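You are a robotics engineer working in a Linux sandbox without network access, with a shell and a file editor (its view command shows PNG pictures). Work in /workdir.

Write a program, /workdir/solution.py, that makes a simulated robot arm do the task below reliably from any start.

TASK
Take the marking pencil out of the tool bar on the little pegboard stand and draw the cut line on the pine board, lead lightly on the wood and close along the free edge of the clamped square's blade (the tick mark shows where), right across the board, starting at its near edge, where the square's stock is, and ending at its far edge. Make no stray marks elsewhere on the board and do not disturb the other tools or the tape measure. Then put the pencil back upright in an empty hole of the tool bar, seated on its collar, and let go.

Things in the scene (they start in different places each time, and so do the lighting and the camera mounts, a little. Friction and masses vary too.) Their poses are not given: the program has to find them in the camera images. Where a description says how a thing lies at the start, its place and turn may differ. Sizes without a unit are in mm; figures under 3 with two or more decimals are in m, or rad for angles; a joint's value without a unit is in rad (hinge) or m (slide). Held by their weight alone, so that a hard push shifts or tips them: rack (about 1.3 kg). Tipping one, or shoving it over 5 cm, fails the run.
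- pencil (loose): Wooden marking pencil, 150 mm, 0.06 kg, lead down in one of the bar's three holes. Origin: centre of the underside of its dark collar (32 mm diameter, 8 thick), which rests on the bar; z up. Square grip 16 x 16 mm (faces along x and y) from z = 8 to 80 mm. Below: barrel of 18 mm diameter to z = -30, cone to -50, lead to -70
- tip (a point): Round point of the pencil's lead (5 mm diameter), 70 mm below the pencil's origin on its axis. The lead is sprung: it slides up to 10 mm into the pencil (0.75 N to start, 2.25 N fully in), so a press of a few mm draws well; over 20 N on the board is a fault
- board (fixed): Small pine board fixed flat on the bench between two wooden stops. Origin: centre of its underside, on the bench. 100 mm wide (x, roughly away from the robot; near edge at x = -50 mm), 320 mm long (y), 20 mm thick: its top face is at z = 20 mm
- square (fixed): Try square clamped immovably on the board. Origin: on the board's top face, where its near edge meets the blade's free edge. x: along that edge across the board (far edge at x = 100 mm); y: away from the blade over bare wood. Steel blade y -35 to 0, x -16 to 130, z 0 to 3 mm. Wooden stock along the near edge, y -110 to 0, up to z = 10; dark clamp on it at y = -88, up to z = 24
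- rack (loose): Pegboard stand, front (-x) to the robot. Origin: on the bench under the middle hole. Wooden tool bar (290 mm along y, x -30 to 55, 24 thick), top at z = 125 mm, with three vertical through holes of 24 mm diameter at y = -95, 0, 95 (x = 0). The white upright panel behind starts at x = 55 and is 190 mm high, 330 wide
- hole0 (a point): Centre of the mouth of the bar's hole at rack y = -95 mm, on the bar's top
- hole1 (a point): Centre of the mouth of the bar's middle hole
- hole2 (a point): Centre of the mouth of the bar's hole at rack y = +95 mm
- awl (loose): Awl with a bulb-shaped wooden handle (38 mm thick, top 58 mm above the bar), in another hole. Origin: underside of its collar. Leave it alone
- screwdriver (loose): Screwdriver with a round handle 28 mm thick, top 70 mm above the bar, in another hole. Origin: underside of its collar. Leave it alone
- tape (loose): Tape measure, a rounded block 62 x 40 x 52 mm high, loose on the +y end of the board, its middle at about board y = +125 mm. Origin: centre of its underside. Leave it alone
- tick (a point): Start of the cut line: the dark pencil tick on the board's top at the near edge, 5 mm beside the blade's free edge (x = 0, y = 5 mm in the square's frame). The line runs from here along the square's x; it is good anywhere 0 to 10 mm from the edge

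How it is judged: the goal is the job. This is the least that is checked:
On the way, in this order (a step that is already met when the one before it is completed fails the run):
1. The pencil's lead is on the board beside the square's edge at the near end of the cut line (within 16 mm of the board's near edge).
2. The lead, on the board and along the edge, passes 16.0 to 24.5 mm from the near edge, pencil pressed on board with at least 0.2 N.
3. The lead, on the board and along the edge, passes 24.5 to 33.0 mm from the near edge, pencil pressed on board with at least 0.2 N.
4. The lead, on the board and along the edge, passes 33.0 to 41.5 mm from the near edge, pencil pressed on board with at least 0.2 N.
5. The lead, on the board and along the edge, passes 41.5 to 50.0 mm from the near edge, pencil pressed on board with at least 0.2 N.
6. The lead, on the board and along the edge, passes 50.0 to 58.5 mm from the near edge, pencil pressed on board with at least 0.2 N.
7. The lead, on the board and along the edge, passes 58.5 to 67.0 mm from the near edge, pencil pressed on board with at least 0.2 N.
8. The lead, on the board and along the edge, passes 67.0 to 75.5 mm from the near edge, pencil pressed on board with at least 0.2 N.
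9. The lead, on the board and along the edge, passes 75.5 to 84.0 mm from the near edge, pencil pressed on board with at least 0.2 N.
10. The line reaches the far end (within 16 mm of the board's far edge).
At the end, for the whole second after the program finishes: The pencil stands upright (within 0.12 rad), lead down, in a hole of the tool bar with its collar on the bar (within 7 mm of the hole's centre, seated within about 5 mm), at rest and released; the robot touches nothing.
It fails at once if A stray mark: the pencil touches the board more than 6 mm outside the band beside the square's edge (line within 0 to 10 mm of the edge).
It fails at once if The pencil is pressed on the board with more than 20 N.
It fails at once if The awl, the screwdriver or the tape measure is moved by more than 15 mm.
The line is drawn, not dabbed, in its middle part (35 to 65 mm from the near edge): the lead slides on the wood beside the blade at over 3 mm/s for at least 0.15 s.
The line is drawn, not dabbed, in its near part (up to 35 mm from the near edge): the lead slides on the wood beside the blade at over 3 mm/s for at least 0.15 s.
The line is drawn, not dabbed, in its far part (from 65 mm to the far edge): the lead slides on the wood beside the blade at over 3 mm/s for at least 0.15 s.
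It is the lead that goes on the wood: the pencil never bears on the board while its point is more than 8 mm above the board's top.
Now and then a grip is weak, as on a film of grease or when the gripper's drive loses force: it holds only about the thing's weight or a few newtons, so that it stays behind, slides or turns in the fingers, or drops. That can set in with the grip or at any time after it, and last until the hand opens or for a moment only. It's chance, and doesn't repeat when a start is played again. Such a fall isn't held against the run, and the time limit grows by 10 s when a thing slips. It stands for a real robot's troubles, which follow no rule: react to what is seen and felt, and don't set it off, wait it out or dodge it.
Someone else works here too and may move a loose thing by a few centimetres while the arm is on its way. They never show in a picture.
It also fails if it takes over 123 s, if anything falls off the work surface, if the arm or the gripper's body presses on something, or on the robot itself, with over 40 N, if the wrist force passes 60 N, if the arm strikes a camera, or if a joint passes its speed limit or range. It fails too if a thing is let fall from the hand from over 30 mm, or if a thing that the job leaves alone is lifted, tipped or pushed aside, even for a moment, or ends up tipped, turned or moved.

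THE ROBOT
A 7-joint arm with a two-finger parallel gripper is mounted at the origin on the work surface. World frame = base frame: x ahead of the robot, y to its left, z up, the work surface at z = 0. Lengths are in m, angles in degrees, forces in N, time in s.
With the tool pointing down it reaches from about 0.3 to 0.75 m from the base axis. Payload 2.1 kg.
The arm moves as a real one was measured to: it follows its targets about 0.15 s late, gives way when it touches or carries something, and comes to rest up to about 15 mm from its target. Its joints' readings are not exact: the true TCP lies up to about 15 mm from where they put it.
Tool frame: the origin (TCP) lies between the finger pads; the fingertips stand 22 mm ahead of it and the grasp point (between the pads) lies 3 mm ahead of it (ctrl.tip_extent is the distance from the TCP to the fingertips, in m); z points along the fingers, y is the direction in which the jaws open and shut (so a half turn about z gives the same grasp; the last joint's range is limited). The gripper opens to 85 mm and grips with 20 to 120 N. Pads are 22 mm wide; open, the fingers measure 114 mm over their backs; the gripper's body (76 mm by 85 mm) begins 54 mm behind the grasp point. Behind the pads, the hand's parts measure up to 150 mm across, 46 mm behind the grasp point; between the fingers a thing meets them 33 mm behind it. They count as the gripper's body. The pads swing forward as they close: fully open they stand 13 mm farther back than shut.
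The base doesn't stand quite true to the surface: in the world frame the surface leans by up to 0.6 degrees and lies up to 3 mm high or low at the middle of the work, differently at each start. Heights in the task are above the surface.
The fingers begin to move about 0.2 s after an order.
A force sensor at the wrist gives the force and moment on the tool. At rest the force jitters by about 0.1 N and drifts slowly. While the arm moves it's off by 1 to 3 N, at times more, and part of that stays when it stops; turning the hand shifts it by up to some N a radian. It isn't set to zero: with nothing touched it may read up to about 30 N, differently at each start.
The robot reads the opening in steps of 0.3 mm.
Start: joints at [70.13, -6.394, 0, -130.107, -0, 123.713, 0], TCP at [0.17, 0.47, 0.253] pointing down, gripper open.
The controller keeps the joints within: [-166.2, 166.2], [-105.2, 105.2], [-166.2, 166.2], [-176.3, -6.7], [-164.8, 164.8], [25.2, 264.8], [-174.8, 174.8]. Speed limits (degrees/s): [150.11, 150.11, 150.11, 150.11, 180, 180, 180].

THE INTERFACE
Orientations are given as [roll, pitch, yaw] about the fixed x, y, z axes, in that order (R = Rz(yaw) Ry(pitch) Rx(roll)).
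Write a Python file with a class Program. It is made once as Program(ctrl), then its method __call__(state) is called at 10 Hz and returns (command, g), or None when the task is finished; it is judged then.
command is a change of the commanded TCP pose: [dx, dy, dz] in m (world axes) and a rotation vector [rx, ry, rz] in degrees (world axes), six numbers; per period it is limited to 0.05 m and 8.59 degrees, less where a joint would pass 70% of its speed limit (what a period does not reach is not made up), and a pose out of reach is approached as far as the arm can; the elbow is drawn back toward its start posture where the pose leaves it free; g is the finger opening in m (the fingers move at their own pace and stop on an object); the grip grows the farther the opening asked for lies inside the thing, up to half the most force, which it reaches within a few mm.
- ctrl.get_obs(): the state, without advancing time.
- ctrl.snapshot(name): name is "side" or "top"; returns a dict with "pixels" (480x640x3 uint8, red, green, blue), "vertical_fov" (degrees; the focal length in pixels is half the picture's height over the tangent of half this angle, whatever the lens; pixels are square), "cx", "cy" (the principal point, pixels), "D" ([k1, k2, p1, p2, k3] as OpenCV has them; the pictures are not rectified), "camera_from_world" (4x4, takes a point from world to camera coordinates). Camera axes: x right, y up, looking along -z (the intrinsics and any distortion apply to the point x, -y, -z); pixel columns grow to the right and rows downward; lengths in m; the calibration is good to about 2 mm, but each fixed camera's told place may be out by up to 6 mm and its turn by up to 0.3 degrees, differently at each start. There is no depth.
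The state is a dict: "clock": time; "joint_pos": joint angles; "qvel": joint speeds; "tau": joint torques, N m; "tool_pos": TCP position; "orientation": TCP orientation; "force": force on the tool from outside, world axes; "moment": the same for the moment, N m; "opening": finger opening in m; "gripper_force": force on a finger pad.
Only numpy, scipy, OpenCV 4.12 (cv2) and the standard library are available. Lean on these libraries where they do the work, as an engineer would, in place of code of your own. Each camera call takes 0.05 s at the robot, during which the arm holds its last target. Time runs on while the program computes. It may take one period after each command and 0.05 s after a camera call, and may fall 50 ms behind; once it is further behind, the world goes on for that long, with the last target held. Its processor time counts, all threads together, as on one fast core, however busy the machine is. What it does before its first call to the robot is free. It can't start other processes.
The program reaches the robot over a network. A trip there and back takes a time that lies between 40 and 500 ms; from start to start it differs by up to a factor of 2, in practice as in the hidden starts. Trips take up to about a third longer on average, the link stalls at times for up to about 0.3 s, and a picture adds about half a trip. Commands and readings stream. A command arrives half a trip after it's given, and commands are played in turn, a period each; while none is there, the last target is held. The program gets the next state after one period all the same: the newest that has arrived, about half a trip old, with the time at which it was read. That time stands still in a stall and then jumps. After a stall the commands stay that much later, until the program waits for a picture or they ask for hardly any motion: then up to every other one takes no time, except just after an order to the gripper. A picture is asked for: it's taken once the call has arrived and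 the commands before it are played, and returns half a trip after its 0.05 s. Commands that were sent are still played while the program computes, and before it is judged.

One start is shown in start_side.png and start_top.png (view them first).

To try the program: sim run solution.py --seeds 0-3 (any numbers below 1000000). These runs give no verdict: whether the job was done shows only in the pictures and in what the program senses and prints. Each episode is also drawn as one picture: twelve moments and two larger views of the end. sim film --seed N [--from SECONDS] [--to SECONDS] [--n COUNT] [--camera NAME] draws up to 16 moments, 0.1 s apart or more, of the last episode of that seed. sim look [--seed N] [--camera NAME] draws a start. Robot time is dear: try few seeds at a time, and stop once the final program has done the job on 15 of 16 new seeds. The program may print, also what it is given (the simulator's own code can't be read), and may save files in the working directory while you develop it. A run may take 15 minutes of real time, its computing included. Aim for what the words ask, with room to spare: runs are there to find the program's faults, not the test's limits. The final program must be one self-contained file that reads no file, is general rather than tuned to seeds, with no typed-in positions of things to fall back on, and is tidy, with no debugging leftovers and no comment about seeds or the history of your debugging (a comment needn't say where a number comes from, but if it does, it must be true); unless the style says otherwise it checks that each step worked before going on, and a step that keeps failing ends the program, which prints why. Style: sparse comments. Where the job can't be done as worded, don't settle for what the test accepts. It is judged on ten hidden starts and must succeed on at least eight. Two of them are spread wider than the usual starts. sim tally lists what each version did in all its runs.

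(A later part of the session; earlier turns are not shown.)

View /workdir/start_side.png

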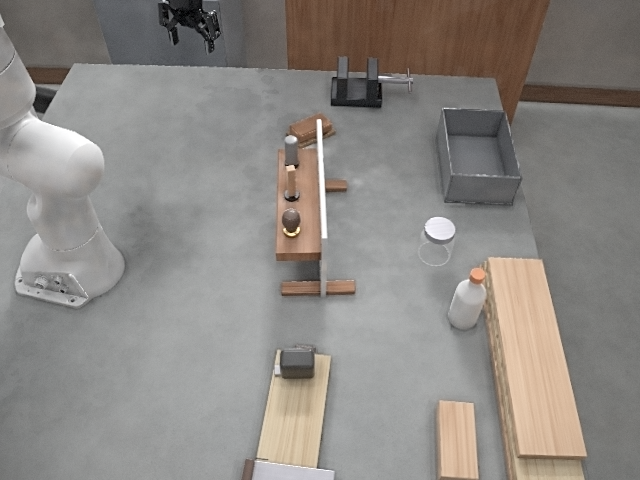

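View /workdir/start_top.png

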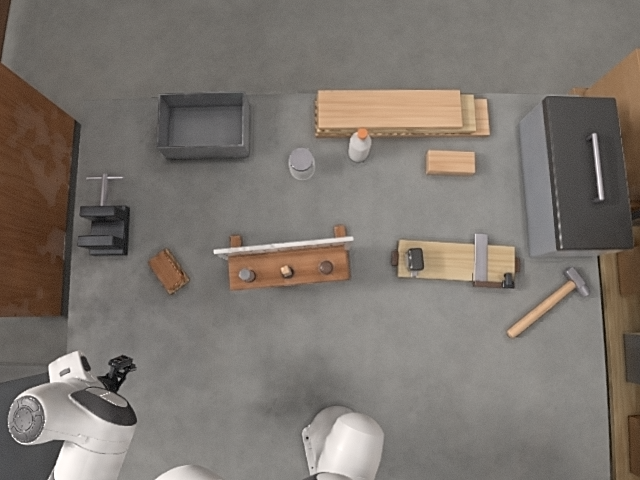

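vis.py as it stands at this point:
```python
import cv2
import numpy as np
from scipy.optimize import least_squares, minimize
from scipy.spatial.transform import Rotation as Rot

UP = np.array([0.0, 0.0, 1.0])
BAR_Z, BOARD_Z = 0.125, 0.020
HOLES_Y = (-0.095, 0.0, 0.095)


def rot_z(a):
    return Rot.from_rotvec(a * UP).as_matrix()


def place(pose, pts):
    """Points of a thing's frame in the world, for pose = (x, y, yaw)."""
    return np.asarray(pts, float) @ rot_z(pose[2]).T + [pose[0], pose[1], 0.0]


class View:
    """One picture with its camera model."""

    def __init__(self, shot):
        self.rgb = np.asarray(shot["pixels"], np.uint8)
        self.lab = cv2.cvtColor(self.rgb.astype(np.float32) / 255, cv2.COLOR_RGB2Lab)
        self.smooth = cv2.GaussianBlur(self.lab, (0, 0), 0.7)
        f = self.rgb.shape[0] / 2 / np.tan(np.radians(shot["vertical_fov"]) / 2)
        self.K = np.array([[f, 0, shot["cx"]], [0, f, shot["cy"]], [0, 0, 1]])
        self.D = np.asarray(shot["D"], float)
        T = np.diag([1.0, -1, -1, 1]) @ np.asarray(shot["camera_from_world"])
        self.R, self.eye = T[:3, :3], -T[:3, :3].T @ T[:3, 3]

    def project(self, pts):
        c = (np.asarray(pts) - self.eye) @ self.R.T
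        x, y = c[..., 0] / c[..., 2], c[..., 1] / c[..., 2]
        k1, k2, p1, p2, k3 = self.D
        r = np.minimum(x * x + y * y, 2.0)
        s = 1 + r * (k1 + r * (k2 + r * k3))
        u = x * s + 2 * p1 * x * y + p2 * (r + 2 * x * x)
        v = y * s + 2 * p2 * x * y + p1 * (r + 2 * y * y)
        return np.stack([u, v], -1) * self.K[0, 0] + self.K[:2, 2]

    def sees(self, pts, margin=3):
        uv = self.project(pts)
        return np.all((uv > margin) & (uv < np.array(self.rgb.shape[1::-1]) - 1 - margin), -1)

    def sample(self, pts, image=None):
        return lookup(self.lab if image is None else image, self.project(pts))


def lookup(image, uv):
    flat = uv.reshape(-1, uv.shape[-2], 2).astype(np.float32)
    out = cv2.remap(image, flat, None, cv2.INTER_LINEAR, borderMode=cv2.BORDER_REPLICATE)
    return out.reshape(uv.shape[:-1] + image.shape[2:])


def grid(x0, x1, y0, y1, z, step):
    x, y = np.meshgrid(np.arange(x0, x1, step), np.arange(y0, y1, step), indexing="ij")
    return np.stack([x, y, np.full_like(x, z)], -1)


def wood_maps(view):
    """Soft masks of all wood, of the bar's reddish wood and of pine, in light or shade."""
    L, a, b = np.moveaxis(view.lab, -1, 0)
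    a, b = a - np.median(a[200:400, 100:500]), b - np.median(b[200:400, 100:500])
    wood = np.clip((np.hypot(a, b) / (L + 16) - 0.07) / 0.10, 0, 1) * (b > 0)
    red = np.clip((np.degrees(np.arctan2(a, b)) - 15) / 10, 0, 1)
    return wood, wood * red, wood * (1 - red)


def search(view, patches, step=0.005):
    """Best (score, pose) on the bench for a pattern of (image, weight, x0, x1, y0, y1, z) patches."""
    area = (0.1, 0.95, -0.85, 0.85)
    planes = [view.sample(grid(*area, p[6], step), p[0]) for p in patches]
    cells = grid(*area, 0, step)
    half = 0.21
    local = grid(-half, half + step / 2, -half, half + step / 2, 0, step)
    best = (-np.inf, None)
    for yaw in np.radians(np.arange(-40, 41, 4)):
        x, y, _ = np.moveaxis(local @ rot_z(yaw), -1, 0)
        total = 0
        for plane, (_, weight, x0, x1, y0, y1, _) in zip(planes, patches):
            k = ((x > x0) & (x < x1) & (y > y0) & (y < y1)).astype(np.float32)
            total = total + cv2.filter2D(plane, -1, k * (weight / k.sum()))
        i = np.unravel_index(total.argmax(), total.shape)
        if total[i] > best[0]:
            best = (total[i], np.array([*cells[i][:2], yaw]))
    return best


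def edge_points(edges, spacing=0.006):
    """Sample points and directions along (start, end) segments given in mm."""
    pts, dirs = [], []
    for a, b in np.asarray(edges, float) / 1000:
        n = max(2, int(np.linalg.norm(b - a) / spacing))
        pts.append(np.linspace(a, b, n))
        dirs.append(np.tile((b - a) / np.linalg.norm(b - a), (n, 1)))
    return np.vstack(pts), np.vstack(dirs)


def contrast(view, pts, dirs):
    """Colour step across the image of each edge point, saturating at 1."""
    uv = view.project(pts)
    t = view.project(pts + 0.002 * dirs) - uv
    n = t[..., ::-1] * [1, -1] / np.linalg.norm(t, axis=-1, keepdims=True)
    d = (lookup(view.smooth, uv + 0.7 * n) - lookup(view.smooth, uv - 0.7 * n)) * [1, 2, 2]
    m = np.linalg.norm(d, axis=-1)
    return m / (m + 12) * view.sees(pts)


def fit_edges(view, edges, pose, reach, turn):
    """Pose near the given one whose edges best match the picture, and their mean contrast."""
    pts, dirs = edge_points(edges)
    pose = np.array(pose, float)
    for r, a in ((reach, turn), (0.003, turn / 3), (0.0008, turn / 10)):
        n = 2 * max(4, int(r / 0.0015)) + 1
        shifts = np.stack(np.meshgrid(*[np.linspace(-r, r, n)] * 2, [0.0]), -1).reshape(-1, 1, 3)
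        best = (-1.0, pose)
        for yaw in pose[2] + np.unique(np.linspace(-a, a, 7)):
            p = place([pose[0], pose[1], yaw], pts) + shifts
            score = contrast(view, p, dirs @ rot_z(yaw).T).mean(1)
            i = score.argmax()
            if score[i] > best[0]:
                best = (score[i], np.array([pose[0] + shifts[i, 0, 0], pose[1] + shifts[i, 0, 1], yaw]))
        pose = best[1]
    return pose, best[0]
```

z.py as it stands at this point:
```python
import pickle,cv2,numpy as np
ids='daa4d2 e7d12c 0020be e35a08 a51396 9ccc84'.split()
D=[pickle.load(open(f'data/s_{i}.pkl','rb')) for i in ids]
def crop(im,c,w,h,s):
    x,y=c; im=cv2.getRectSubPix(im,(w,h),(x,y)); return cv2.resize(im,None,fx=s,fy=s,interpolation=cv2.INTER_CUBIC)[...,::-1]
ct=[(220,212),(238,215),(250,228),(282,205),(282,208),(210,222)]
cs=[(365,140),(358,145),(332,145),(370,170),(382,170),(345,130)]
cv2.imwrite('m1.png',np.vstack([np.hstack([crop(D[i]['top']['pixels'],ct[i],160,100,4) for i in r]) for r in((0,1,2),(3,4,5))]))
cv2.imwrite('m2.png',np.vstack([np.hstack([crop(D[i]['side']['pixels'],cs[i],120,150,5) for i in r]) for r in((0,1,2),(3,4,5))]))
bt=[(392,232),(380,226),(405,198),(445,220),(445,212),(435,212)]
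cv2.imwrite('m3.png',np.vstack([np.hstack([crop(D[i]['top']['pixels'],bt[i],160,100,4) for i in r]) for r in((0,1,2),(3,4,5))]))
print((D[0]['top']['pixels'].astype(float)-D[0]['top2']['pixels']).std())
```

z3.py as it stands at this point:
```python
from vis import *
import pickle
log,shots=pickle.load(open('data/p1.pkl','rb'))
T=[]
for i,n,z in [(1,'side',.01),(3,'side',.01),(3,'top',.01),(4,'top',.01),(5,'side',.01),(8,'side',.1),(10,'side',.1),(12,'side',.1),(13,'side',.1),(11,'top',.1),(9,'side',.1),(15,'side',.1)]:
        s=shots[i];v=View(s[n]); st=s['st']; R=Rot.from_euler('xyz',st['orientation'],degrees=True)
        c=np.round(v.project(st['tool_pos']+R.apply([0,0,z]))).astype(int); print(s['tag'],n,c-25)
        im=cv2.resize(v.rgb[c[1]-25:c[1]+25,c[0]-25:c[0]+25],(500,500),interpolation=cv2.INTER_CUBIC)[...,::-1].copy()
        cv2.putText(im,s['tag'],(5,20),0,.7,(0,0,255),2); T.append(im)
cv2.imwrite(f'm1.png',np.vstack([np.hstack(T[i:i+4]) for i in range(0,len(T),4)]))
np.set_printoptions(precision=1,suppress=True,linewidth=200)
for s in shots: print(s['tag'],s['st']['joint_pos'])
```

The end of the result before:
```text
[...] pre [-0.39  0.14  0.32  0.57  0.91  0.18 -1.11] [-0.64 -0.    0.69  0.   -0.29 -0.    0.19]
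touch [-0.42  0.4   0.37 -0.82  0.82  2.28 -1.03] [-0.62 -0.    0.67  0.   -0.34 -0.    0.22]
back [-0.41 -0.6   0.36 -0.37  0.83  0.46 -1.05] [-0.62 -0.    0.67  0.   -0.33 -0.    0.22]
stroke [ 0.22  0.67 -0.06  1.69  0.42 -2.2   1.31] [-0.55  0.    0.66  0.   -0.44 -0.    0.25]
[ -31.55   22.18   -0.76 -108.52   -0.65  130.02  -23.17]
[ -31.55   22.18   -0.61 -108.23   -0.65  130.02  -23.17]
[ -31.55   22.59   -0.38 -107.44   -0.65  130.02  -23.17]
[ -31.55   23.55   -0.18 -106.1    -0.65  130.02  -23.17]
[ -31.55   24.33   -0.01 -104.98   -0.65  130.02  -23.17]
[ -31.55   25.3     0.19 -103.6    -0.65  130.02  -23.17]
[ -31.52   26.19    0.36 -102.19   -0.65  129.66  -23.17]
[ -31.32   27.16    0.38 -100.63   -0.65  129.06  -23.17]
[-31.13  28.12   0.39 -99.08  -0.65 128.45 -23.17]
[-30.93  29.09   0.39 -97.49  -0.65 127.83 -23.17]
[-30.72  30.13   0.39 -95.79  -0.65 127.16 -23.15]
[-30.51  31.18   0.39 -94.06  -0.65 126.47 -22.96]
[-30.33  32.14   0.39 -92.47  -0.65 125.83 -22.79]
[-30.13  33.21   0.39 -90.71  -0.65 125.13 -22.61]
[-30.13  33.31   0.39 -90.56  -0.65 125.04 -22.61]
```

```bash
cd /workdir; cat >> t2.py <<'E'
print('-----')
Kq=np.diag([40,30,50,25,35,25,10.]);Kx=np.diag([750,750,750,15,15,15.])
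t=np.array([l['clock'] for l in log]);Q=np.array([l['joint_pos'] for l in log])
for s in shots[1:]:
    st=s['st']; i=np.searchsorted(t,st['clock'])-1; l=log[i]
    Rm=Rot.from_euler('xyz',st['orientation'],degrees=True)
    sg=np.array([np.sign(next((Q[i,j]-Q[k,j] for k in range(i,0,-1) if abs(Q[i,j]-Q[k,j])>.1),0)) for j in range(7)])
    e=np.r_[l['cmd']-st['tool_pos'],(Rot.from_rotvec(l['cR'])*Rm.inv()).as_rotvec()]
    J=jac(st['joint_pos'],st['tool_pos']); dq=np.linalg.pinv(J)@e
    Jf=jac(st['joint_pos'],st['tool_pos']-Rm.apply([0,0,.1514]))
    print(s['tag'].ljust(7),sg,(Kq+J.T@Kx@J)@dq,(Kq+Jf.T@Kx@Jf)@dq)
E
python3 t2.py | sed -n '/-----/,$p'
```

```text
-----
down    [-1.  1.  1.  1.  1.  1.  1.] [ 0.19 -0.96  0.14  2.43  0.92  1.43  0.48] [-0.32 -0.44 -0.36  1.57  0.78  0.74  0.48]
rx+     [-1.  1.  1. -1.  1. -1. -1.] [ 1.21 -1.51  0.68  1.7   1.41 -1.54 -0.3 ] [-0.07 -0.53 -0.54  1.44  0.9  -1.   -0.3 ]
rx-     [ 1.  1. -1.  1. -1. -1.  1.] [-1.27 -1.55 -1.28  1.56 -1.42 -1.85  0.47] [-0.11 -0.72 -0.11  1.63 -0.79 -1.14  0.47]
ry-     [-1. -1.  1. -1. -1.  1.  1.] [-0.3  -2.57 -0.09  1.09  0.25  1.18  0.44] [-0.51 -2.05 -0.26 -0.03  0.19  0.89  0.44]
above   [-1. -1.  1.  1.  1. -1. -1.] [ 0.17 -2.45  0.27  0.5   0.48 -1.83 -0.29] [-0.44 -2.96 -0.34  1.64  0.4  -0.99 -0.29]
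around  [-1.  1.  1.  1.  1.  1. -1.] [ 0.06 -1.12  0.28  2.57  0.38  1.32 -0.29] [-0.45 -0.57 -0.22  1.71  0.34  0.64 -0.29]
closed  [-1.  1.  1.  1.  1.  1. -1.] [ 0.3  -1.02  0.54  2.37  0.43  1.24 -0.29] [-0.21 -0.5   0.02  1.57  0.35  0.6  -0.29]
lifted  [-1. -1.  1.  1.  1. -1. -1.] [ 0.08 -2.84  0.14  1.08  0.3  -1.71 -0.28] [-0.36 -3.23 -0.29  2.06  0.25 -0.92 -0.28]
b0      [-1.  1.  1. -1.  1.  1. -1.] [ 0.12 -2.04  0.22  1.42  0.09  1.38 -0.21] [-0.1  -1.89  0.01  0.63  0.06  0.93 -0.21]
brx-    [ 1. -1. -1. -1. -1.  1.  1.] [-0.19 -3.81 -0.89  1.13 -1.11  0.88  0.53] [ 0.48 -3.65 -0.16  0.2  -0.9   0.87  0.53]
brx+    [-1.  1.  1.  1.  1. -1. -1.] [ 0.64 -1.55  1.38  1.54  0.76 -1.48 -0.23] [-0.4  -1.24  0.29  1.96  0.41 -0.97 -0.23]
bry-    [ 1. -1. -1. -1.  1.  1. -1.] [-0.1  -3.98  0.16  1.83  0.74  1.5  -0.4 ] [ 0.14 -3.32  0.38  0.39  0.73  1.15 -0.4 ]
bry+    [ 1.  1. -1.  1. -1. -1.  1.] [-0.35 -1.71 -1.34  1.73 -0.91 -1.8   0.44] [ 1.   -1.47 -0.3   2.04 -0.52 -1.13  0.44]
b0      [-1. -1.  1. -1.  1.  1. -1.] [ 0.96 -3.35  1.64  0.68  1.08  0.99 -0.39] [-0.34 -3.65  0.33  0.23  0.79  0.93 -0.39]
pre     [-1.  1.  1.  1.  1.  1. -1.] [ 0.69 -2.07  1.33  2.92  0.85  1.34 -0.31] [-0.34 -1.55  0.28  2.07  0.64  0.69 -0.31]
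touch   [-1.  1.  1.  1.  1.  1. -1.] [ 0.6   2.96  1.33 -1.53  0.77  1.33 -0.29] [-0.38  3.31  0.33 -2.44  0.58  0.79 -0.29]
back    [-1. -1.  1.  1.  1.  1. -1.] [ 0.63 -2.68  1.32  1.78  0.76  0.87 -0.3 ] [-0.34 -2.54  0.33  1.28  0.58  0.61 -0.3 ]
stroke  [ 1.  1.  1.  1.  1. -1.  1.] [ 1.4  -0.24  1.27  0.99  0.9  -1.17  0.59] [ 0.97 -0.36  0.71  1.61  0.59 -0.91  0.59]
```

```bash
cd /workdir; cat > solution.py <<'E'
"""Take the pencil from the tool bar, draw the cut line along the square, put the pencil back.

The top camera finds the things. The side camera then places the fingers or the lead relative to
them, across its line of sight, and a light touch supplies the missing depth.
"""
from collections import deque

import cv2
import numpy as np
from scipy.spatial.transform import Rotation as Rot

DT = 0.1
X, Y, Z = np.eye(3)
BAR_Z, PANEL_X, PANEL_Z = 0.125, 0.059, 0.190
BOARD_Z, BLADE_Z = 0.020, 0.023
HOLES_Y = (-0.095, 0.0, 0.095)
BALL_R = 0.0025     # the "ball" is the centre of the lead's round point
BALL_DROP = 0.0675  # from the collar's underside to the ball
LEAD_TRAVEL = 0.010
PADS = 0.003 * Z
FINGERTIPS = 0.022 * Z
GRIP_HEIGHT = 0.058
OPEN = 0.055
LINE_Y, LINE_X0, LINE_X1, PRESS = 0.0057, 0.003, 0.097, 0.005

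RACK_EDGES = [((-30, -145, 125), (-30, 145, 125)), ((-30, -145, 125), (55, -145, 125)),
              ((-30, 145, 125), (55, 145, 125)), ((55, -165, 190), (55, 165, 190)),
              ((63, -165, 190), (63, 165, 190))]
RACK_END_EDGES = [((-30, -145, 101), (55, -145, 101)), ((-30, -145, 125), (55, -145, 125))]
BOARD_EDGES = [((-50, -160, 20), (-50, 160, 20)), ((50, -160, 20), (50, 160, 20)),
               ((-50, -160, 20), (50, -160, 20)), ((-50, 160, 20), (50, 160, 20))]
SQUARE_EDGES = [((0, 0, 23), (130, 0, 23)), ((0, -35, 23), (130, -35, 23)),
                ((130, 0, 23), (130, -35, 23)), ((0, 0, 30), (0, -70, 30)),
                ((100, -40, 20), (100, -100, 20))]


class Failure(Exception):
    """The job cannot go on."""


class Slipped(Exception):
    """The pencil has shifted in the fingers."""


class Dropped(Exception):
    """The pencil has left the fingers."""


def unit(v):
    return v / np.linalg.norm(v, axis=-1, keepdims=True)


def turn(axis, angle):
    return Rot.from_rotvec(angle * axis).as_matrix()


def pointing_down(yaw):
    return turn(Z, yaw) @ turn(X, np.pi)


def place(pose, pts):
    """World coordinates of points of a thing standing at pose = (x, y, yaw)."""
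    return np.asarray(pts, float) @ turn(Z, pose[2]).T + [pose[0], pose[1], 0.0]


def local(pose, pts):
    return (np.asarray(pts, float) - [pose[0], pose[1], 0.0]) @ turn(Z, pose[2])


def grid(x0, x1, y0, y1, z, step):
    x, y = np.meshgrid(np.arange(x0, x1, step), np.arange(y0, y1, step), indexing="ij")
    return np.stack([x, y, np.full_like(x, z)], -1)


# ---------------------------------------------------------------- vision

def lookup(image, uv):
    flat = uv.reshape(-1, uv.shape[-2], 2).astype(np.float32)
    out = cv2.remap(image, flat, None, cv2.INTER_LINEAR, borderMode=cv2.BORDER_REPLICATE)
    return out.reshape(uv.shape[:-1] + image.shape[2:])


class View:
    """One picture with its camera model."""

    def __init__(self, shot):
        self.lab = cv2.cvtColor(np.asarray(shot["pixels"], np.float32) / 255, cv2.COLOR_RGB2Lab)
        self.smooth = cv2.GaussianBlur(self.lab, (0, 0), 0.7)
        self.light = np.log(self.smooth[..., 0] + 8)
        self.size = np.array(self.lab.shape[1::-1])
        self.focal = self.size[1] / 2 / np.tan(np.radians(shot["vertical_fov"]) / 2)
        self.centre = np.array([shot["cx"], shot["cy"]])
        self.D = np.asarray(shot["D"], float)
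        T = np.diag([1.0, -1, -1, 1]) @ np.asarray(shot["camera_from_world"])
        self.R, self.eye = T[:3, :3], -T[:3, :3].T @ T[:3, 3]

    def project(self, pts):
        c = (np.asarray(pts) - self.eye) @ self.R.T
        x, y = c[..., 0] / c[..., 2], c[..., 1] / c[..., 2]
        k1, k2, p1, p2, k3 = self.D
        r = np.minimum(x * x + y * y, 2.0)
        s = 1 + r * (k1 + r * (k2 + r * k3))
        u = x * s + 2 * p1 * x * y + p2 * (r + 2 * x * x)
        v = y * s + 2 * p2 * x * y + p1 * (r + 2 * y * y)
        return np.stack([u, v], -1) * self.focal + self.centre

    def sees(self, pts, margin=2):
        uv = self.project(pts)
        return np.all((uv > margin) & (uv < self.size - 1 - margin), -1)

    def sample(self, image, pts):
        return lookup(image, self.project(pts))

    def ray(self, point):
        return unit(point - self.eye)

    def across(self, point, shift):
        """The part of a shift at this point that the camera can see."""
        ray = self.ray(point)
        return shift - ray * (ray @ shift)

    def woods(self):
        """Soft masks of all wood, of the bar's reddish wood and of pale wood, in light or shade."""
        L, a, b = np.moveaxis(self.lab, -1, 0)
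        a, b = a - np.median(a[::4, ::4]), b - np.median(b[::4, ::4])
        wood = np.clip((np.hypot(a, b) / (L + 16) - 0.07) / 0.10, 0, 1) * (b > 0)
        red = np.clip((np.degrees(np.arctan2(a, b)) - 15) / 10, 0, 1)
        return wood, wood * red, wood * (1 - red)


def search(view, patches, step=0.005):
    """Best (score, pose) within reach for a pattern of (image, weight, x0, x1, y0, y1, z) patches."""
    area = (0.1, 0.95, -0.85, 0.85)
    planes = [view.sample(p[0], grid(*area, p[6], step)) for p in patches]
    cells = grid(*area, 0, step)
    reachable = np.linalg.norm(cells, axis=-1) < 0.85
    window = grid(-0.21, 0.211, -0.21, 0.211, 0, step)
    best = (-np.inf, None)
    for yaw in np.radians(np.arange(-44, 45, 4)):
        x, y, _ = np.moveaxis(window @ turn(Z, yaw), -1, 0)
        total = -9.0 * ~reachable
        for plane, (_, weight, x0, x1, y0, y1, _) in zip(planes, patches):
            k = ((x > x0) & (x < x1) & (y > y0) & (y < y1)).astype(np.float32)
            total += cv2.filter2D(plane, -1, k * np.float32(weight / k.sum()))
        i = np.unravel_index(total.argmax(), total.shape)
        if total[i] > best[0]:
            best = (total[i], np.array([*cells[i][:2], yaw]))
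    return best


def edge_points(edges, spacing=0.008):
    pts, dirs = [], []
    for a, b in np.asarray(edges, float) / 1000:
        n = max(2, int(np.linalg.norm(b - a) / spacing))
        pts.append(np.linspace(a, b, n))
        dirs.append(np.tile(unit(b - a), (n, 1)))
    return np.vstack(pts), np.vstack(dirs)


def edge_contrast(view, pts, dirs, shifts):
    """Mean colour step across the edges for each shift, saturating at 1."""
    t = unit(view.project(pts + 0.002 * dirs) - view.project(pts))
    n = 0.7 * t[:, ::-1] * [1, -1]
    uv = view.project(pts + shifts[:, None])
    step = (lookup(view.smooth, uv + n) - lookup(view.smooth, uv - n)) * np.float32([1, 2, 2])
    step = np.linalg.norm(step, axis=-1)
    seen = view.sees(pts)
    return (step / (step + 12))[:, seen].sum(1) / max(seen.sum(), 20)


def fit_edges(view, edges, pose, reach, swing):
    """The pose near the given one whose edges best match the picture, and their contrast."""
    pts, dirs = edge_points(edges)
    for r, a, step in ((reach, swing, 0.002), (0.003, 0.012, 0.00075), (0.0008, 0.004, 0.0002)):
        shifts = grid(-r, r + step / 2, -r, r + step / 2, 0, step).reshape(-1, 3)
        best = (-1.0, pose)
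        for yaw in pose[2] + np.linspace(-a, a, 2 * max(2, int(a / 0.015)) + 1):
            score = edge_contrast(view, place([*pose[:2], yaw], pts), dirs @ turn(Z, yaw).T, shifts)
            i = score.argmax()
            if score[i] > best[0]:
                best = (score[i], np.array([*(pose[:2] + shifts[i, :2]), yaw]))
        pose = best[1]
    return pose, best[0]


def find_rack(top):
    wood, red, _ = top.woods()
    _, pose = search(top, [(red, 1, -0.03, 0.055, -0.145, 0.145, BAR_Z),
                           (wood, -0.7, -0.06, -0.035, -0.145, 0.145, BAR_Z),
                           (wood, -0.7, 0.055, 0.075, -0.165, 0.165, PANEL_Z),
                           (wood, -0.2, -0.03, 0.055, 0.15, 0.19, BAR_Z),
                           (wood, -0.2, -0.03, 0.055, -0.19, -0.15, BAR_Z)])
    return fit_edges(top, RACK_EDGES, pose, 0.016, 0.06)


def find_square(top, side):
    """The square's pose as the side camera sees it, and the weaker of the two matches."""
    wood, _, pale = top.woods()
    _, board = search(top, [(pale, 2, -0.05, 0.05, -0.16, 0.16, BOARD_Z),
                            (wood, -1.5, -0.07, 0.07, -0.18, 0.18, BOARD_Z),
                            (pale, -0.2, -0.02, 0.02, 0.11, 0.14, 0.06)])
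    board, _ = fit_edges(top, BOARD_EDGES, board, 0.012, 0.06)
    strip = grid(-0.02, 0.045, -0.15, 0.11, BLADE_Z, 0.001)
    lab = top.sample(top.lab, place(board, strip))
    bare = np.median(top.sample(wood, place(board, strip)), 0) + np.clip(2 - np.median(lab[..., 0], 0) / 18, 0, 1)
    edge_y = strip[0, np.convolve(bare, np.ones(35), "valid").argmin() + 34, 1]
    end = (0.16 - edge_y) * 1000
    edges = SQUARE_EDGES + [((0, 5, 20), (0, end, 20)), ((100, 5, 20), (100, end, 20))]
    pose = np.array([*place(board, [-0.05, edge_y, 0])[:2], board[2]])
    pose, top_match = fit_edges(top, edges, pose, 0.004, 0.01)
    end = (0.16 - local(board, [*pose[:2], 0])[1]) * 1000
    edges += [((0, end, 20), (20, end, 20)), ((80, end, 20), (100, end, 20))]
    seen, side_match = fit_edges(side, edges, pose, 0.026, 0.015)
    return np.array([*seen[:2], (seen[2] + pose[2]) / 2]), min(top_match, side_match)


def pencil_scores(view, rack):
    """How much the handle above each hole looks like the pencil's pale wooden grip."""
    grips = place(rack, [[(0, y, BAR_Z + h) for h in np.linspace(0.05, 0.078, 8)] for y in HOLES_Y])
    L, a, b = np.moveaxis(view.sample(view.smooth, grips), -1, 0)
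    return np.mean(np.clip(b - a, 0, 20) * np.clip(L / 50, 0, 1), 1)


def find_fingertips(view, guess, R, reach):
    """Shift from the guess to the shut fingertips, across the line of sight, and the match."""
    ray = view.ray(guess)
    near = -np.sign(ray @ R[:, 1]) * 0.006
    up = np.linspace(0.002, 0.016, 6)
    sides = [([(s * 0.008, near, -h) for h in up], [(s * 0.014, 0, -h) for h in up]) for s in (-1, 1)]
    along = np.linspace(-0.007, 0.007, 6)
    end = ([(x, near, -0.004) for x in along], [(x, near, 0.004) for x in along])
    back = [(0, near, -h) for h in np.linspace(0.004, 0.03, 8)]
    u = unit(np.cross(ray, Z))
    shifts = grid(-reach, reach, -reach, reach, 0, 0.0005).reshape(-1, 3) @ [u, np.cross(ray, u), ray]
    moved = view.project(guess + shifts) - view.project(guess)

    def light(pts):
        return lookup(view.light, view.project(guess + np.array(pts) @ R.T) + moved[:, None])

    left, right, tip = (np.tanh(light(outer) - light(inner)).mean(1) for inner, outer in (*sides, end))
    score = (left + right + 2 * tip) / 4 + 0.4 * (np.log(35) - light(back).mean(1))
    best = score > score.max() - 0.02
    best &= np.linalg.norm(shifts - shifts[score.argmax()], axis=1) < 0.004
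    return shifts[best].mean(0), score.max()


def lead_scores(view, balls, pads):
    """How much each ball position looks like a dark lead below a wooden cone and a dark collar."""
    up = unit(pads - balls)
    ray = view.ray(balls)
    side = unit(np.cross(ray, up))
    ahead = np.cross(ray, side)
    front = np.cross(up, side)

    def sample(image, *shifts):
        return view.sample(image, np.stack([balls + s for s in shifts], 1))

    heights = [h * up for h in (0.0, 0.003, 0.006)]
    lead = sample(view.light, *heights).mean(1)
    left, right = (sample(view.light, *[h + s * side for h in heights]).mean(1) for s in (-0.005, 0.005))
    point, beyond = sample(view.light, -0.0008 * ahead, 0.004 * ahead).T
    dark = np.minimum(np.minimum(left, right), beyond) - lead
    dark += 0.3 * (left + right - 2 * lead) + 0.5 * (beyond - point)
    shaft = sample(view.smooth, *[h * up + 0.004 * front for h in (0.024, 0.03, 0.036)]).mean(1)
    wood = np.clip((shaft[:, 2] - 0.5 * shaft[:, 1]) / 8, 0, 1) * np.clip(shaft[:, 0] / 35, 0, 1)
    return dark * wood


def find_ball(view, pads, R, guess, reach):
    """The ball in the hand's middle plane (tool coordinates), within reach of the guess, and the match."""
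    for r, step in ((reach, 0.001), (0.0015, 0.0002)):
        tries = guess + grid(-r, r, -r, r, 0, step).reshape(-1, 3)[:, [0, 2, 1]]
        tries = tries[np.abs(np.linalg.norm(tries - PADS, axis=1) - 0.135) < 0.05]
        score = lead_scores(view, pads + (tries - PADS) @ R.T, pads)
        guess = tries[score.argmax()]
    return guess, score.max()


# ---------------------------------------------------------------- arm

class Arm:
    """Moves a chosen point of the hand. Its motions are generators that yield one command a period."""

    # Modified Denavit-Hartenberg rows (a, d, alpha), and the flange's distance behind the TCP.
    LINKS = [(0, 0.333, 0), (0, 0, -90), (0, 0.316, 90), (0.0825, 0, 90), (-0.0825, 0.384, -90),
             (0, 0, 90), (0.088, 0, 90)]
    FLANGE = 0.1514
    # A stiffness, friction and sag model that reproduces the arm's measured resting errors.
    JOINT_STIFFNESS = np.diag([40.0, 30, 50, 25, 35, 25, 10])
    TOOL_STIFFNESS = np.diag([750.0, 750, 750, 15, 15, 15])
    FRICTION = 0.85 * np.array([0.35, 1.35, 0.3, 0.75, 0.6, 0.9, 0.4])
    SAG = 2.7

    def __init__(self, state):
        self.states = deque([state], 6)
        self.p, self.R = np.array(state["tool_pos"]), self.attitude()
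        self.sent_p, self.sent_R = self.p + 0.002 * Z, self.R
        self.offset = np.zeros(3)  # true minus reported position, where the hand now works
        self.trim = np.zeros(3)
        self.lead = np.zeros(7)    # side of its friction band on which each joint is driven
        self.point = FINGERTIPS
        self.grip = 0.0
        self.holding = False

    @property
    def state(self):
        return self.states[-1]

    def update(self, state):
        if state["clock"] > self.state["clock"]:
            self.states.append(state)

    def attitude(self, state=None):
        return Rot.from_euler("xyz", (state or self.state)["orientation"], degrees=True).as_matrix()

    def where(self, point=None, state=None):
        state = state or self.state
        return state["tool_pos"] + self.offset + self.attitude(state) @ (self.point if point is None else point)

    def target(self):
        return self.p + self.offset + self.R @ self.point

    def velocity(self):
        old = self.states[max(0, len(self.states) - 3)]
        return (self.where() - self.where(state=old)) / max(self.state["clock"] - old["clock"], 1e-3)

    def force(self, n=2):
        return np.mean([s["force"] for s in list(self.states)[-n:]], 0)

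    def jacobians(self):
        R, origin, axes, origins = np.eye(3), np.zeros(3), [], []
        for (a, d, alpha), q in zip(self.LINKS, np.radians(self.state["joint_pos"])):
            origin = origin + a * R[:, 0]
            R = R @ turn(X, np.radians(alpha)) @ turn(Z, q)
            origin = origin + d * R[:, 2]
            axes.append(R[:, 2])
            origins.append(origin)
        tcp = self.state["tool_pos"]
        return [np.hstack([np.cross(axes, p - np.array(origins)), axes]).T
                for p in (tcp, tcp - self.FLANGE * R[:, 2])]

    def step(self, target, R, nudge=np.zeros(3)):
        """One period toward a target, leading it by as much as friction and sag hold the arm back."""
        p = target - self.offset - R @ self.point
        J, Jf = self.jacobians()
        twist = np.r_[p - self.p + nudge, Rot.from_matrix(R @ self.R.T).as_rotvec()]
        self.p, self.R, self.trim = p, R, np.clip(self.trim + nudge, -0.012, 0.012)
        self.lead = np.clip(self.lead + np.clip(np.linalg.pinv(J) @ twist / 0.001, -0.8, 0.8), -1, 1)
        stiffness = self.JOINT_STIFFNESS + Jf.T @ self.TOOL_STIFFNESS @ Jf
        ahead = J @ np.linalg.solve(stiffness, self.FRICTION * self.lead + self.SAG * Jf[2])
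        p, R = p + self.trim + ahead[:3], turn(ahead[3:], 1) @ R
        command = np.r_[p - self.sent_p, Rot.from_matrix(R @ self.sent_R.T).as_rotvec(degrees=True)]
        self.sent_p, self.sent_R = p, R
        yield command, self.grip
        if self.holding and self.state["opening"] < 0.008:
            self.holding = False
            raise Dropped

    def wait(self, seconds):
        for _ in range(round(seconds / DT)):
            yield from self.step(self.target(), self.R)

    def rest(self):
        """Wait until the readings show the arm at rest."""
        yield from self.wait(0.5)
        for _ in range(15):
            if np.linalg.norm(self.velocity()) < 0.003:
                break
            yield from self.wait(DT)

    def travel(self, *waypoints, R=None, speed=0.25):
        """Sweep smoothly through free space, rounding the corners."""
        R0, R = self.R, self.R if R is None else R
        spin = Rot.from_matrix(R @ R0.T).as_rotvec()
        corners = np.array([self.target(), *waypoints])
        knots = np.r_[0, np.cumsum(np.linalg.norm(np.diff(corners, axis=0), axis=1) + 1e-6)]
        n = int(np.ceil(max(knots[-1] / speed, np.linalg.norm(spin) / 0.8, 0.2) / DT))
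        path = np.stack([np.interp(np.linspace(0, knots[-1], n + 1), knots, c) for c in corners.T], 1)
        table = np.pad(np.c_[path, np.linspace(0, 1, n + 1)], ((4, 4), (0, 0)), "edge")
        for i in range(1, n + 5):
            row = table[i:i + 5].mean(0)
            yield from self.step(row[:3], turn(spin, row[3]) @ R0)

    def slide(self, end, speed, stop=None, gain=0.9):
        """Follow a straight line, steering back onto it. Returns whether stop() ended the motion."""
        start = self.target()
        length = np.linalg.norm(end - start)
        along = (end - start) / max(length, 1e-9)
        done, v = 0.0, 0.0
        while done < length:
            v = min(speed, v + max(speed / 4, 0.004), np.sqrt(0.3 * (length - done)))
            done = min(length, done + v * DT)
            error = start - self.where()
            error -= along * (along @ error)
            moving = self.velocity() @ along > 0.3 * speed
            yield from self.step(start + along * done, self.R, gain * DT * error * moving)
            if stop and stop():
                return True
        return False

    def settle(self, tolerance, timeout=2.5):
        yield from self.rest()
        for _ in range(round(timeout / DT)):
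            error = self.target() - self.where()
            if np.linalg.norm(error) < tolerance:
                break
            yield from self.step(self.target(), self.R, 0.8 * DT * error)

    def touch(self, end, speed, force, rest_force):
        """Slide toward end until something holds the hand up. Returns the point's place then, or None."""
        def blocked():
            return (self.force()[2] - rest_force[2] > force and self.velocity()[2] > -0.4 * speed
                    or np.linalg.norm(self.force() - rest_force) > 8)

        if (yield from self.slide(end, speed, blocked)):
            return self.where()
        for _ in range(7):
            yield from self.wait(DT)
            if blocked():
                return self.where()
        return None


# ---------------------------------------------------------------- job

class Program:
    def __init__(self, ctrl):
        self.ctrl = ctrl
        self.arm = None

    def __call__(self, state):
        if self.arm is None:
            self.arm = Arm(state)
            self.job = self.run()
        self.arm.update(state)
        return next(self.job, None)

    def look(self, name="side"):
        return View(self.ctrl.snapshot(name))

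    def say(self, text):
        print(f"[{self.arm.state['clock']:5.1f} s] {text}")

    def run(self):
        try:
            self.survey()
            yield from self.locate_hand()
            drawn = False
            for _ in range(4):
                try:
                    yield from self.pick()
                    try:
                        yield from self.draw()
                        drawn = True
                    except Slipped as why:
                        self.say(f"the pencil slipped ({why}): taking a fresh grip")
                    yield from self.leave_board()
                    yield from self.put_back()
                except Dropped:
                    self.say("the pencil left the fingers")
                    yield from self.recover()
                if drawn:
                    self.say("done: the line is drawn and the pencil is back in the bar")
                    return
            raise Failure("the pencil kept slipping")
        except Failure as why:
            self.say(f"giving up: {why}")

    # -- finding things

    def survey(self):
        for _ in range(3):
            top, side = self.look("top"), self.look()
            rack_top, top_match = find_rack(top)
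            self.rack, self.rack_match = fit_edges(side, RACK_EDGES + RACK_END_EDGES, rack_top, 0.026, 0.015)
            self.square, square_match = find_square(top, side)
            scores = pencil_scores(top, rack_top) + pencil_scores(side, self.rack)
            self.dbg('survey', top_match, self.rack_match, square_match, scores, self.rack, self.square)
            if min(top_match, self.rack_match, square_match) > 0.3 and scores.max() > 1.3 * np.median(scores):
                self.hole_y = HOLES_Y[scores.argmax()]
                self.top_to_side = self.rack - rack_top
                self.scene = {"top": top, "side": side}
                return
        raise Failure("cannot make out the rack, the pencil and the square")

    def rack_moved(self, side):
        """Check the rack's place in a new picture, and find it again if it has been moved."""
        edges = RACK_EDGES + RACK_END_EDGES
        pose, match = fit_edges(side, edges, self.rack, 0.008, 0.015)
        self.dbg('rack', pose - self.rack, match / self.rack_match)
        if np.linalg.norm((pose - self.rack) * [1, 1, 0.15]) < 0.002 and match > 0.7 * self.rack_match:
            return False
        pose, match = fit_edges(side, edges, self.rack, 0.06, 0.15)
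        self.dbg('rack wide', pose - self.rack, match / self.rack_match)
        if match < 0.65 * self.rack_match:
            raise Failure("lost sight of the rack")
        moved = np.linalg.norm((pose - self.rack) * [1, 1, 0.15]) > 0.002
        if moved:
            self.say("the rack has been moved")
        self.rack = pose
        return moved

    def at_hole(self, height, x=0.0):
        return place(self.rack, [x, self.hole_y, BAR_Z + height])

    def panel_spot(self):
        """A spot over the panel's top edge, near the pencil, where the fingers show against something light."""
        side = self.scene["side"]
        ys = np.linspace(-0.12, 0.12, 13)
        patch = grid(-0.03, 0.03, -0.04, 0.04, 0, 0.005).reshape(-1, 3)
        spots = np.array([(PANEL_X, y, PANEL_Z + 0.03) for y in ys])
        behind = side.sample(side.lab[..., 0], place(self.rack, spots[:, None] + patch))
        return spots[np.argmin((behind < 30).mean(1) + 0.5 * np.abs(ys - self.hole_y))]

    def locate_hand(self):
        """Find the hand's offset at the rack by sighting the shut fingers and touching the panel's top."""
        arm = self.arm
        spot = self.panel_spot()
        arm.grip, arm.point = 0.0, FINGERTIPS
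        yield from arm.travel(place(self.rack, spot + [-0.08, 0, 0.035]), place(self.rack, spot + 0.03 * Z),
                              R=pointing_down(self.rack[2]), speed=0.3)
        for _ in range(4):
            yield from arm.travel(place(self.rack, spot), R=pointing_down(self.rack[2]), speed=0.1)
            yield from arm.rest()
            side = self.look()
            if self.rack_moved(side):
                continue
            shift, match = find_fingertips(side, arm.where(), arm.attitude(), 0.026)
            self.dbg('fingers', shift, match, view=side, at=[arm.where(), arm.where() + shift])
            if match < 0.3:
                continue
            arm.offset = arm.offset + shift
            ray, rest_force = side.ray(arm.where()), arm.force(4)
            yield from arm.travel(place(self.rack, spot - 0.012 * Z), speed=0.05)
            contact = yield from arm.touch(place(self.rack, spot - 0.05 * Z), 0.011, 2.0, rest_force)
            self.dbg('panel', contact is not None and local(self.rack, contact))
            if contact is not None:
                arm.offset = arm.offset + ray * (PANEL_Z - contact[2]) / ray[2]
            yield from arm.travel(place(self.rack, spot + 0.005 * Z), speed=0.1)
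            if contact is not None:
                self.rack_offset = arm.offset
                self.dbg('offset', arm.offset)
                return
        raise Failure("cannot locate the hand at the rack")

    # -- taking the pencil

    def pick(self):
        arm = self.arm
        arm.point, arm.grip = PADS, OPEN
        for _ in range(4):
            yield from arm.travel(self.at_hole(0.115), R=pointing_down(self.rack[2]), speed=0.15)
            yield from arm.rest()
            if self.rack_moved(self.look()):
                continue
            rest_force = arm.force(4)
            if (yield from arm.slide(self.at_hole(GRIP_HEIGHT), 0.04,
                                     lambda: np.linalg.norm(arm.force() - rest_force) > 6)):
                self.say("touched something on the way down")
                continue
            yield from arm.settle(0.002, 1.5)
            if self.rack_moved(self.look()):
                continue
            self.dbg('at grip', local(self.rack, arm.where()) - [0, self.hole_y, BAR_Z], arm.force(4) - rest_force)
            yield from self.close()
            self.dbg('closed', arm.state["opening"], arm.state["gripper_force"], arm.force(2) - rest_force)
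            if 0.013 < arm.state["opening"] < 0.0235:
                self.ball = PADS + (arm.where()[2] - BAR_Z + BALL_DROP) * Z
                arm.point, arm.holding = self.ball, True
                yield from arm.slide(arm.target() + 0.06 * Z, 0.06)
                yield from arm.travel(self.at_hole(0.045), speed=0.12)
                return
            yield from self.release()
        raise Failure("cannot get hold of the pencil")

    def close(self):
        arm = self.arm
        arm.grip = 0.0
        for _ in range(25):
            yield from arm.wait(DT)
            openings = [s["opening"] for s in list(arm.states)[-2:]]
            if openings[-1] < 0.04 and np.ptp(openings) < 0.0005:
                break

    def release(self):
        arm = self.arm
        arm.grip, arm.holding, arm.point = OPEN, False, PADS
        for _ in range(25):
            yield from arm.wait(DT)
            if arm.state["opening"] > 0.035:
                break

    def sight_ball(self, reach, guess=None, view=None):
        """The ball's place in the hand as the side camera has it, or None if it is not seen."""
        arm = self.arm
        view = view or self.look()
        guess = self.ball if guess is None else guess
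        ball, match = find_ball(view, arm.where(PADS), arm.attitude(), guess, reach)
        self.dbg('ball', ball - guess, match, view=view, at=[arm.where(guess), arm.where(ball)])
        return ball if match > 0.45 else None

    # -- drawing

    def corridor(self):
        """Waypoints for the ball from in front of the hole, past the rack's end, to above the blade."""
        end = np.sign(local(self.rack, [*self.square[:2], 0])[1]) * 0.19
        return [self.at_hole(0.04, -0.08), place(self.rack, [-0.08, end, 0.15]),
                place(self.square, [0.04, -0.01, 0.13])]

    def draw(self):
        arm, side = self.arm, self.scene["side"]
        spot = place(self.square, [0.05, -0.02, BLADE_Z + BALL_R])
        ray = side.ray(spot)
        along, away = turn(Z, self.square[2]).T[:2]
        # Lean away from the blade, far enough for the camera to see the lead past the hand.
        lean = np.clip(np.radians(37) - np.arctan2(ray @ away, -ray[2]), np.radians(8), np.radians(20))
        R = turn(along, -lean) @ pointing_down(self.square[2])
        yield from self.locate_lead(spot, R)
        axis = R @ unit(self.ball - PADS)

        start = place(self.square, [LINE_X0, LINE_Y, BOARD_Z + BALL_R])
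        end = place(self.square, [LINE_X1, LINE_Y, BOARD_Z + BALL_R])
        above = start + PRESS * axis + 0.019 * Z
        yield from arm.travel(spot + 0.015 * Z, above - 0.008 * along, above, speed=0.06)
        yield from arm.rest()
        if side.sees(arm.where(), 8):
            error = self.ball_error(self.ball)
            arm.offset = arm.offset + error
        rest_force = arm.force(4)
        yield from arm.travel(above, speed=0.02)
        yield from arm.settle(0.001, 1.5)
        self.dbg('above', local(self.square, arm.where()))
        yield from arm.slide(start + PRESS * axis, 0.012)
        yield from arm.rest()
        presses = []

        def feel():
            presses.append(arm.force()[2] - rest_force[2])
            return np.linalg.norm(arm.force() - rest_force) > 8

        self.dbg('stroke')
        if (yield from arm.slide(end + PRESS * axis, 0.014, feel)):
            raise Slipped("it caught on the way")
        yield from arm.rest()
        yield from arm.slide(arm.target() + along * np.clip(along @ (end + PRESS * axis - arm.where()), 0, 0.006), 0.01)
        self.dbg('stroke end', np.percentile(presses, [0, 10, 50, 90, 100]))
        if side.sees(arm.where(), 8):
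            squeeze = (BOARD_Z + BALL_R - arm.where()[2]) / -axis[2]
            self.ball_error(self.ball - squeeze * unit(self.ball - PADS))

    def ball_error(self, expected):
        """Level shift from the ball's expected place to the seen one. A large one means a slip."""
        arm, view = self.arm, self.look()
        ball = self.sight_ball(0.012, expected, view)
        if ball is None:
            raise Slipped("the lead is not where it should be")
        shift, ray = arm.where(ball) - arm.where(expected), view.ray(arm.where(ball))
        shift -= ray * shift[2] / ray[2]
        self.dbg('ball error', shift @ turn(Z, self.square[2]), local(self.square, arm.where(expected) + shift))
        if np.linalg.norm(shift) > 0.0045:
            raise Slipped("the lead is not where it should be")
        return shift

    def locate_lead(self, spot, R):
        """Find the lead's offset at the board by sighting it and touching the blade along the line of sight."""
        arm, side = self.arm, self.scene["side"]
        seen = spot.copy()
        while not side.sees(seen, 25):
            seen += 0.005 * unit(side.R[2] * [1, 1, 0])
        yield from arm.travel(*self.corridor(), seen - 0.055 * side.ray(seen), R=R)
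        yield from arm.rest()
        view = self.look()
        ball = self.sight_ball(0.05, view=view)
        if ball is None:
            raise Slipped("the lead is not to be seen")
        shift = view.across(arm.where(ball), arm.where(ball) - arm.where())
        ray, rest_force = view.ray(arm.where(ball)), arm.force(4)
        if np.linalg.norm(shift) > 0.025:
            raise Slipped("the lead is far from its place")
        arm.offset = arm.offset + shift
        yield from arm.travel(spot - 0.045 * ray, speed=0.08)
        yield from arm.slide(spot - 0.01 * ray, 0.035, lambda: arm.force()[2] - rest_force[2] > 3)
        contact = yield from arm.touch(spot + 0.032 * ray, 0.011, 3.3, rest_force)
        if contact is None:
            raise Slipped("it gave way on the blade")
        depth = spot[2] + LEAD_TRAVEL * R[2, 2] - contact[2]
        arm.offset = arm.offset + ray * depth / ray[2]
        self.dbg('blade', depth, local(self.square, arm.where()), arm.offset - self.rack_offset)
        yield from arm.travel(arm.where() + 0.02 * Z, speed=0.08)

    def leave_board(self):
        arm = self.arm
        here = arm.target()
        yield from arm.slide(here + 0.02 * Z, 0.05)
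        arm.offset = self.rack_offset
        yield from arm.travel([*here[:2], 0.13], *self.corridor()[1::-1], R=pointing_down(self.rack[2]))

    # -- putting the pencil back

    def put_back(self):
        arm = self.arm
        for _ in range(4):
            yield from arm.rest()
            view = self.look()
            self.rack_moved(view)
            ball = self.sight_ball(0.075, view=view)
            if ball is None:
                yield from arm.travel(self.at_hole(0.04, -0.1) + [0, 0, 0.01], speed=0.1)
                continue
            arm.point = self.ball = ball
            R = pointing_down(self.rack[2]) @ turn(Y, -np.arctan2(ball[0], ball[2] - PADS[2]))
            yield from arm.travel(self.at_hole(0.035, -0.05), self.at_hole(0.03), self.at_hole(0.015), R=R, speed=0.12)
            yield from arm.settle(0.002, 1.5)
            if not self.rack_moved(self.look()):
                rest_force = arm.force(4)
                blocked = yield from arm.slide(self.at_hole(-0.005), 0.025, lambda: np.linalg.norm(arm.force() - rest_force) > 3.5)
                blocked = blocked or (yield from arm.slide(self.at_hole(0.008 - BALL_DROP), 0.035,
                                      lambda: np.linalg.norm(arm.force() - rest_force) > 5))
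                contact = yield from arm.touch(self.at_hole(-0.012 - BALL_DROP), 0.01, 2.0, rest_force)
                self.dbg('seat', blocked, contact is not None and local(self.rack, contact) - [0, self.hole_y, BAR_Z - BALL_DROP], arm.force() - rest_force)
                if contact is None or contact[2] < BAR_Z - BALL_DROP + 0.007:
                    yield from arm.step(arm.where(), arm.R)
                    yield from self.release()
                    yield from arm.travel(self.at_hole(0.125), speed=0.1)
                    yield from arm.travel(self.at_hole(0.15, -0.08), speed=0.2)
                    yield from arm.rest()
                    side = self.look()
                    self.dbg('final', pencil_scores(side, self.rack), view=side, at=[self.at_hole(0.04), self.at_hole(0)])
                    return
            yield from arm.slide(np.r_[arm.target()[:2], BAR_Z + 0.04], 0.05)
            yield from arm.travel(self.at_hole(0.04, -0.08), speed=0.12)
        raise Failure("cannot get the pencil into the hole")

    def recover(self):
        arm = self.arm
        yield from self.release()
        yield from arm.travel(np.r_[arm.target()[:2], 0.3], [0.3, 0.3, 0.35])
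        yield from arm.rest()
        self.look("top"), self.look()
        raise Failure("dropped")

    def dbg(self, *a, **k):
        pass
E
cat > devtail.py <<'E'

import pickle, hashlib
np.set_printoptions(precision=1, suppress=True, linewidth=200)
_Base = Program
class Program(_Base):
    def __init__(s, c):
        super().__init__(c); s.L=[]; s.S=[]; s.M=[]; s.tag=''
    def look(s, name='side'):
        sh=s.ctrl.snapshot(name); s.S.append((name,s.arm.state,sh)); v=View(sh); v.idx=len(s.S)-1; return v
    def dbg(s, tag, *a, view=None, at=None):
        s.tag=tag
        f=lambda x: (str(x*1e3) if np.abs(x).max()<.9 else str(x)) if isinstance(x,np.ndarray) else (f'{x:.3f}' if isinstance(x,(float,np.floating)) else str(x))
        print(f"   {s.arm.state['clock']:5.1f} {tag}", *map(f,a))
        if view is not None: s.M.append((tag,view.idx,at,s.arm.state,s.arm.offset.copy()))
    def __call__(s, st):
        try: r=super().__call__(st)
        except Exception:
            import traceback; print(traceback.format_exc()); r=None
        a=s.arm
        s.L.append(dict(st,target=a.target(),where=a.where(),tag=s.tag,trim=a.trim.copy(),grip=a.grip,holding=a.holding,cmd=None if r is None else r[0]))
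        if r is None or st['clock']>121 and len(s.L)%10==0:
            h=hashlib.md5(np.asarray(s.S[0][2]['camera_from_world']).tobytes()).hexdigest()[:6]
            pickle.dump(dict(L=s.L,S=s.S,M=s.M,square=getattr(s,'square',None),rack=getattr(s,'rack',None)),open(f'data/r_{h}.pkl','wb'))
            if r is None: print('ID',h)
        return r
E
cat > t3.py <<'E'
from solution import *
import pickle,time,glob
np.set_printoptions(precision=4,suppress=True)
for i in 'daa4d2 e7d12c 0020be e35a08 a51396 9ccc84'.split():
    d=pickle.load(open(f'data/s_{i}.pkl','rb')); t=time.time()
    top,side=View(d['top']),View(d['side']); r,m=find_rack(top); r2,m2=fit_edges(side,RACK_EDGES+RACK_END_EDGES,r,.026,.015); q,m3=find_square(top,side)
    t1=time.time(); r3,m4=fit_edges(side,RACK_EDGES+RACK_END_EDGES,r2+[.03,-.025,.05],.06,.15)
    print(r,r2-r,q,np.round([m,m2,m3],2),pencil_scores(top,r).round(),pencil_scores(side,r2).round(),round(t1-t,2),r3-r2,round(time.time()-t1,2))
log,shots=pickle.load(open('data/p1.pkl','rb'))
for s in shots:
    st=s['st'];R=Rot.from_euler('xyz',st['orientation'],degrees=True).as_matrix();v=View(s['side']);t=time.time()
    if s['tag']=='down': print(find_fingertips(v,st['tool_pos']+R@FINGERTIPS,R,.026),time.time()-t)
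    elif st['clock']>35: print(s['tag'],find_ball(v,st['tool_pos']+R@PADS,R,np.array([0,0,.13]),.075),time.time()-t)
E
OMP_NUM_THREADS=1 python3 t3.py
```

```text
[0.5565 0.2864 0.2813] [-0.0084  0.0016  0.002 ] [ 0.4742 -0.1202  0.0958] [0.54 0.54 0.5 ] [11.  0.  2.] [7. 0. 0.] 0.68 [ 0.     -0.0002 -0.001 ] 0.93
[ 0.5478  0.2666 -0.1924] [ 0.0054 -0.0127 -0.0075] [ 0.5078 -0.1813 -0.04  ] [0.57 0.42 0.56] [16.  0.  2.] [10.  0.  0.] 0.55 [-0.0002  0.0001 -0.001 ] 0.86
[ 0.5114  0.2156 -0.0718] [-0.0016  0.0032  0.0075] [ 0.5953 -0.1771 -0.1944] [0.49 0.53 0.52] [ 1.  0. 14.] [ 2.  0. 12.] 0.53 [ 0.      0.0002 -0.001 ] 0.84
[0.5472 0.155  0.1336] [ 0.0008 -0.0002  0.0035] [ 0.5074 -0.3147 -0.1506] [0.48 0.47 0.5 ] [ 0. 15.  1.] [ 0. 11.  0.] 0.59 [-0.0002 -0.      0.001 ] 0.88
[ 0.5631  0.1565 -0.1186] [0.0008 0.0018 0.0095] [ 0.5622 -0.2822 -0.1429] [0.49 0.47 0.51] [ 0.  1. 13.] [0. 1. 7.] 0.59 [ 0.    -0.    -0.001] 0.95
[ 0.5218  0.3167 -0.1108] [-0.0018  0.0044  0.0095] [ 0.5362 -0.2235 -0.2047] [0.55 0.52 0.52] [ 0. 13.  2.] [ 0. 10.  0.] 0.59 [ 0.     -0.0002  0.001 ] 0.95
(array([-0.002 ,  0.0006,  0.0008]), np.float64(0.8370903344819349)) 0.00968170166015625
lifted (array([0.0007, 0.    , 0.1247]), np.float32(1.1908944)) 0.019903898239135742
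b0 (array([-0.0151,  0.    ,  0.1633]), np.float32(0.39269316)) 0.019205093383789062
brx- (array([0.0059, 0.    , 0.1163]), np.float32(1.7001716)) 0.018971920013427734
brx+ (array([0.0581, 0.    , 0.1565]), np.float32(0.0003668484)) 0.018798351287841797
bry- (array([0.0127, 0.    , 0.1167]), np.float32(1.228172)) 0.019229412078857422
bry+ (array([-0.0029,  0.    ,  0.0997]), np.float32(1.4406914)) 0.01922011375427246
b0 (array([0.0089, 0.    , 0.1089]), np.float32(0.4378406)) 0.019308805465698242
pre (array([0.0093, 0.    , 0.1089]), np.float32(0.38899332)) 0.019023418426513672
touch (array([0.0475, 0.    , 0.0735]), np.float32(0.19117919)) 0.0190584659576416
back (array([0.0461, 0.    , 0.0745]), np.float32(0.20320717)) 0.01892685890197754
stroke (array([-0.0567,  0.    ,  0.0675]), np.float32(0.18090376)) 0.01951742172241211
```

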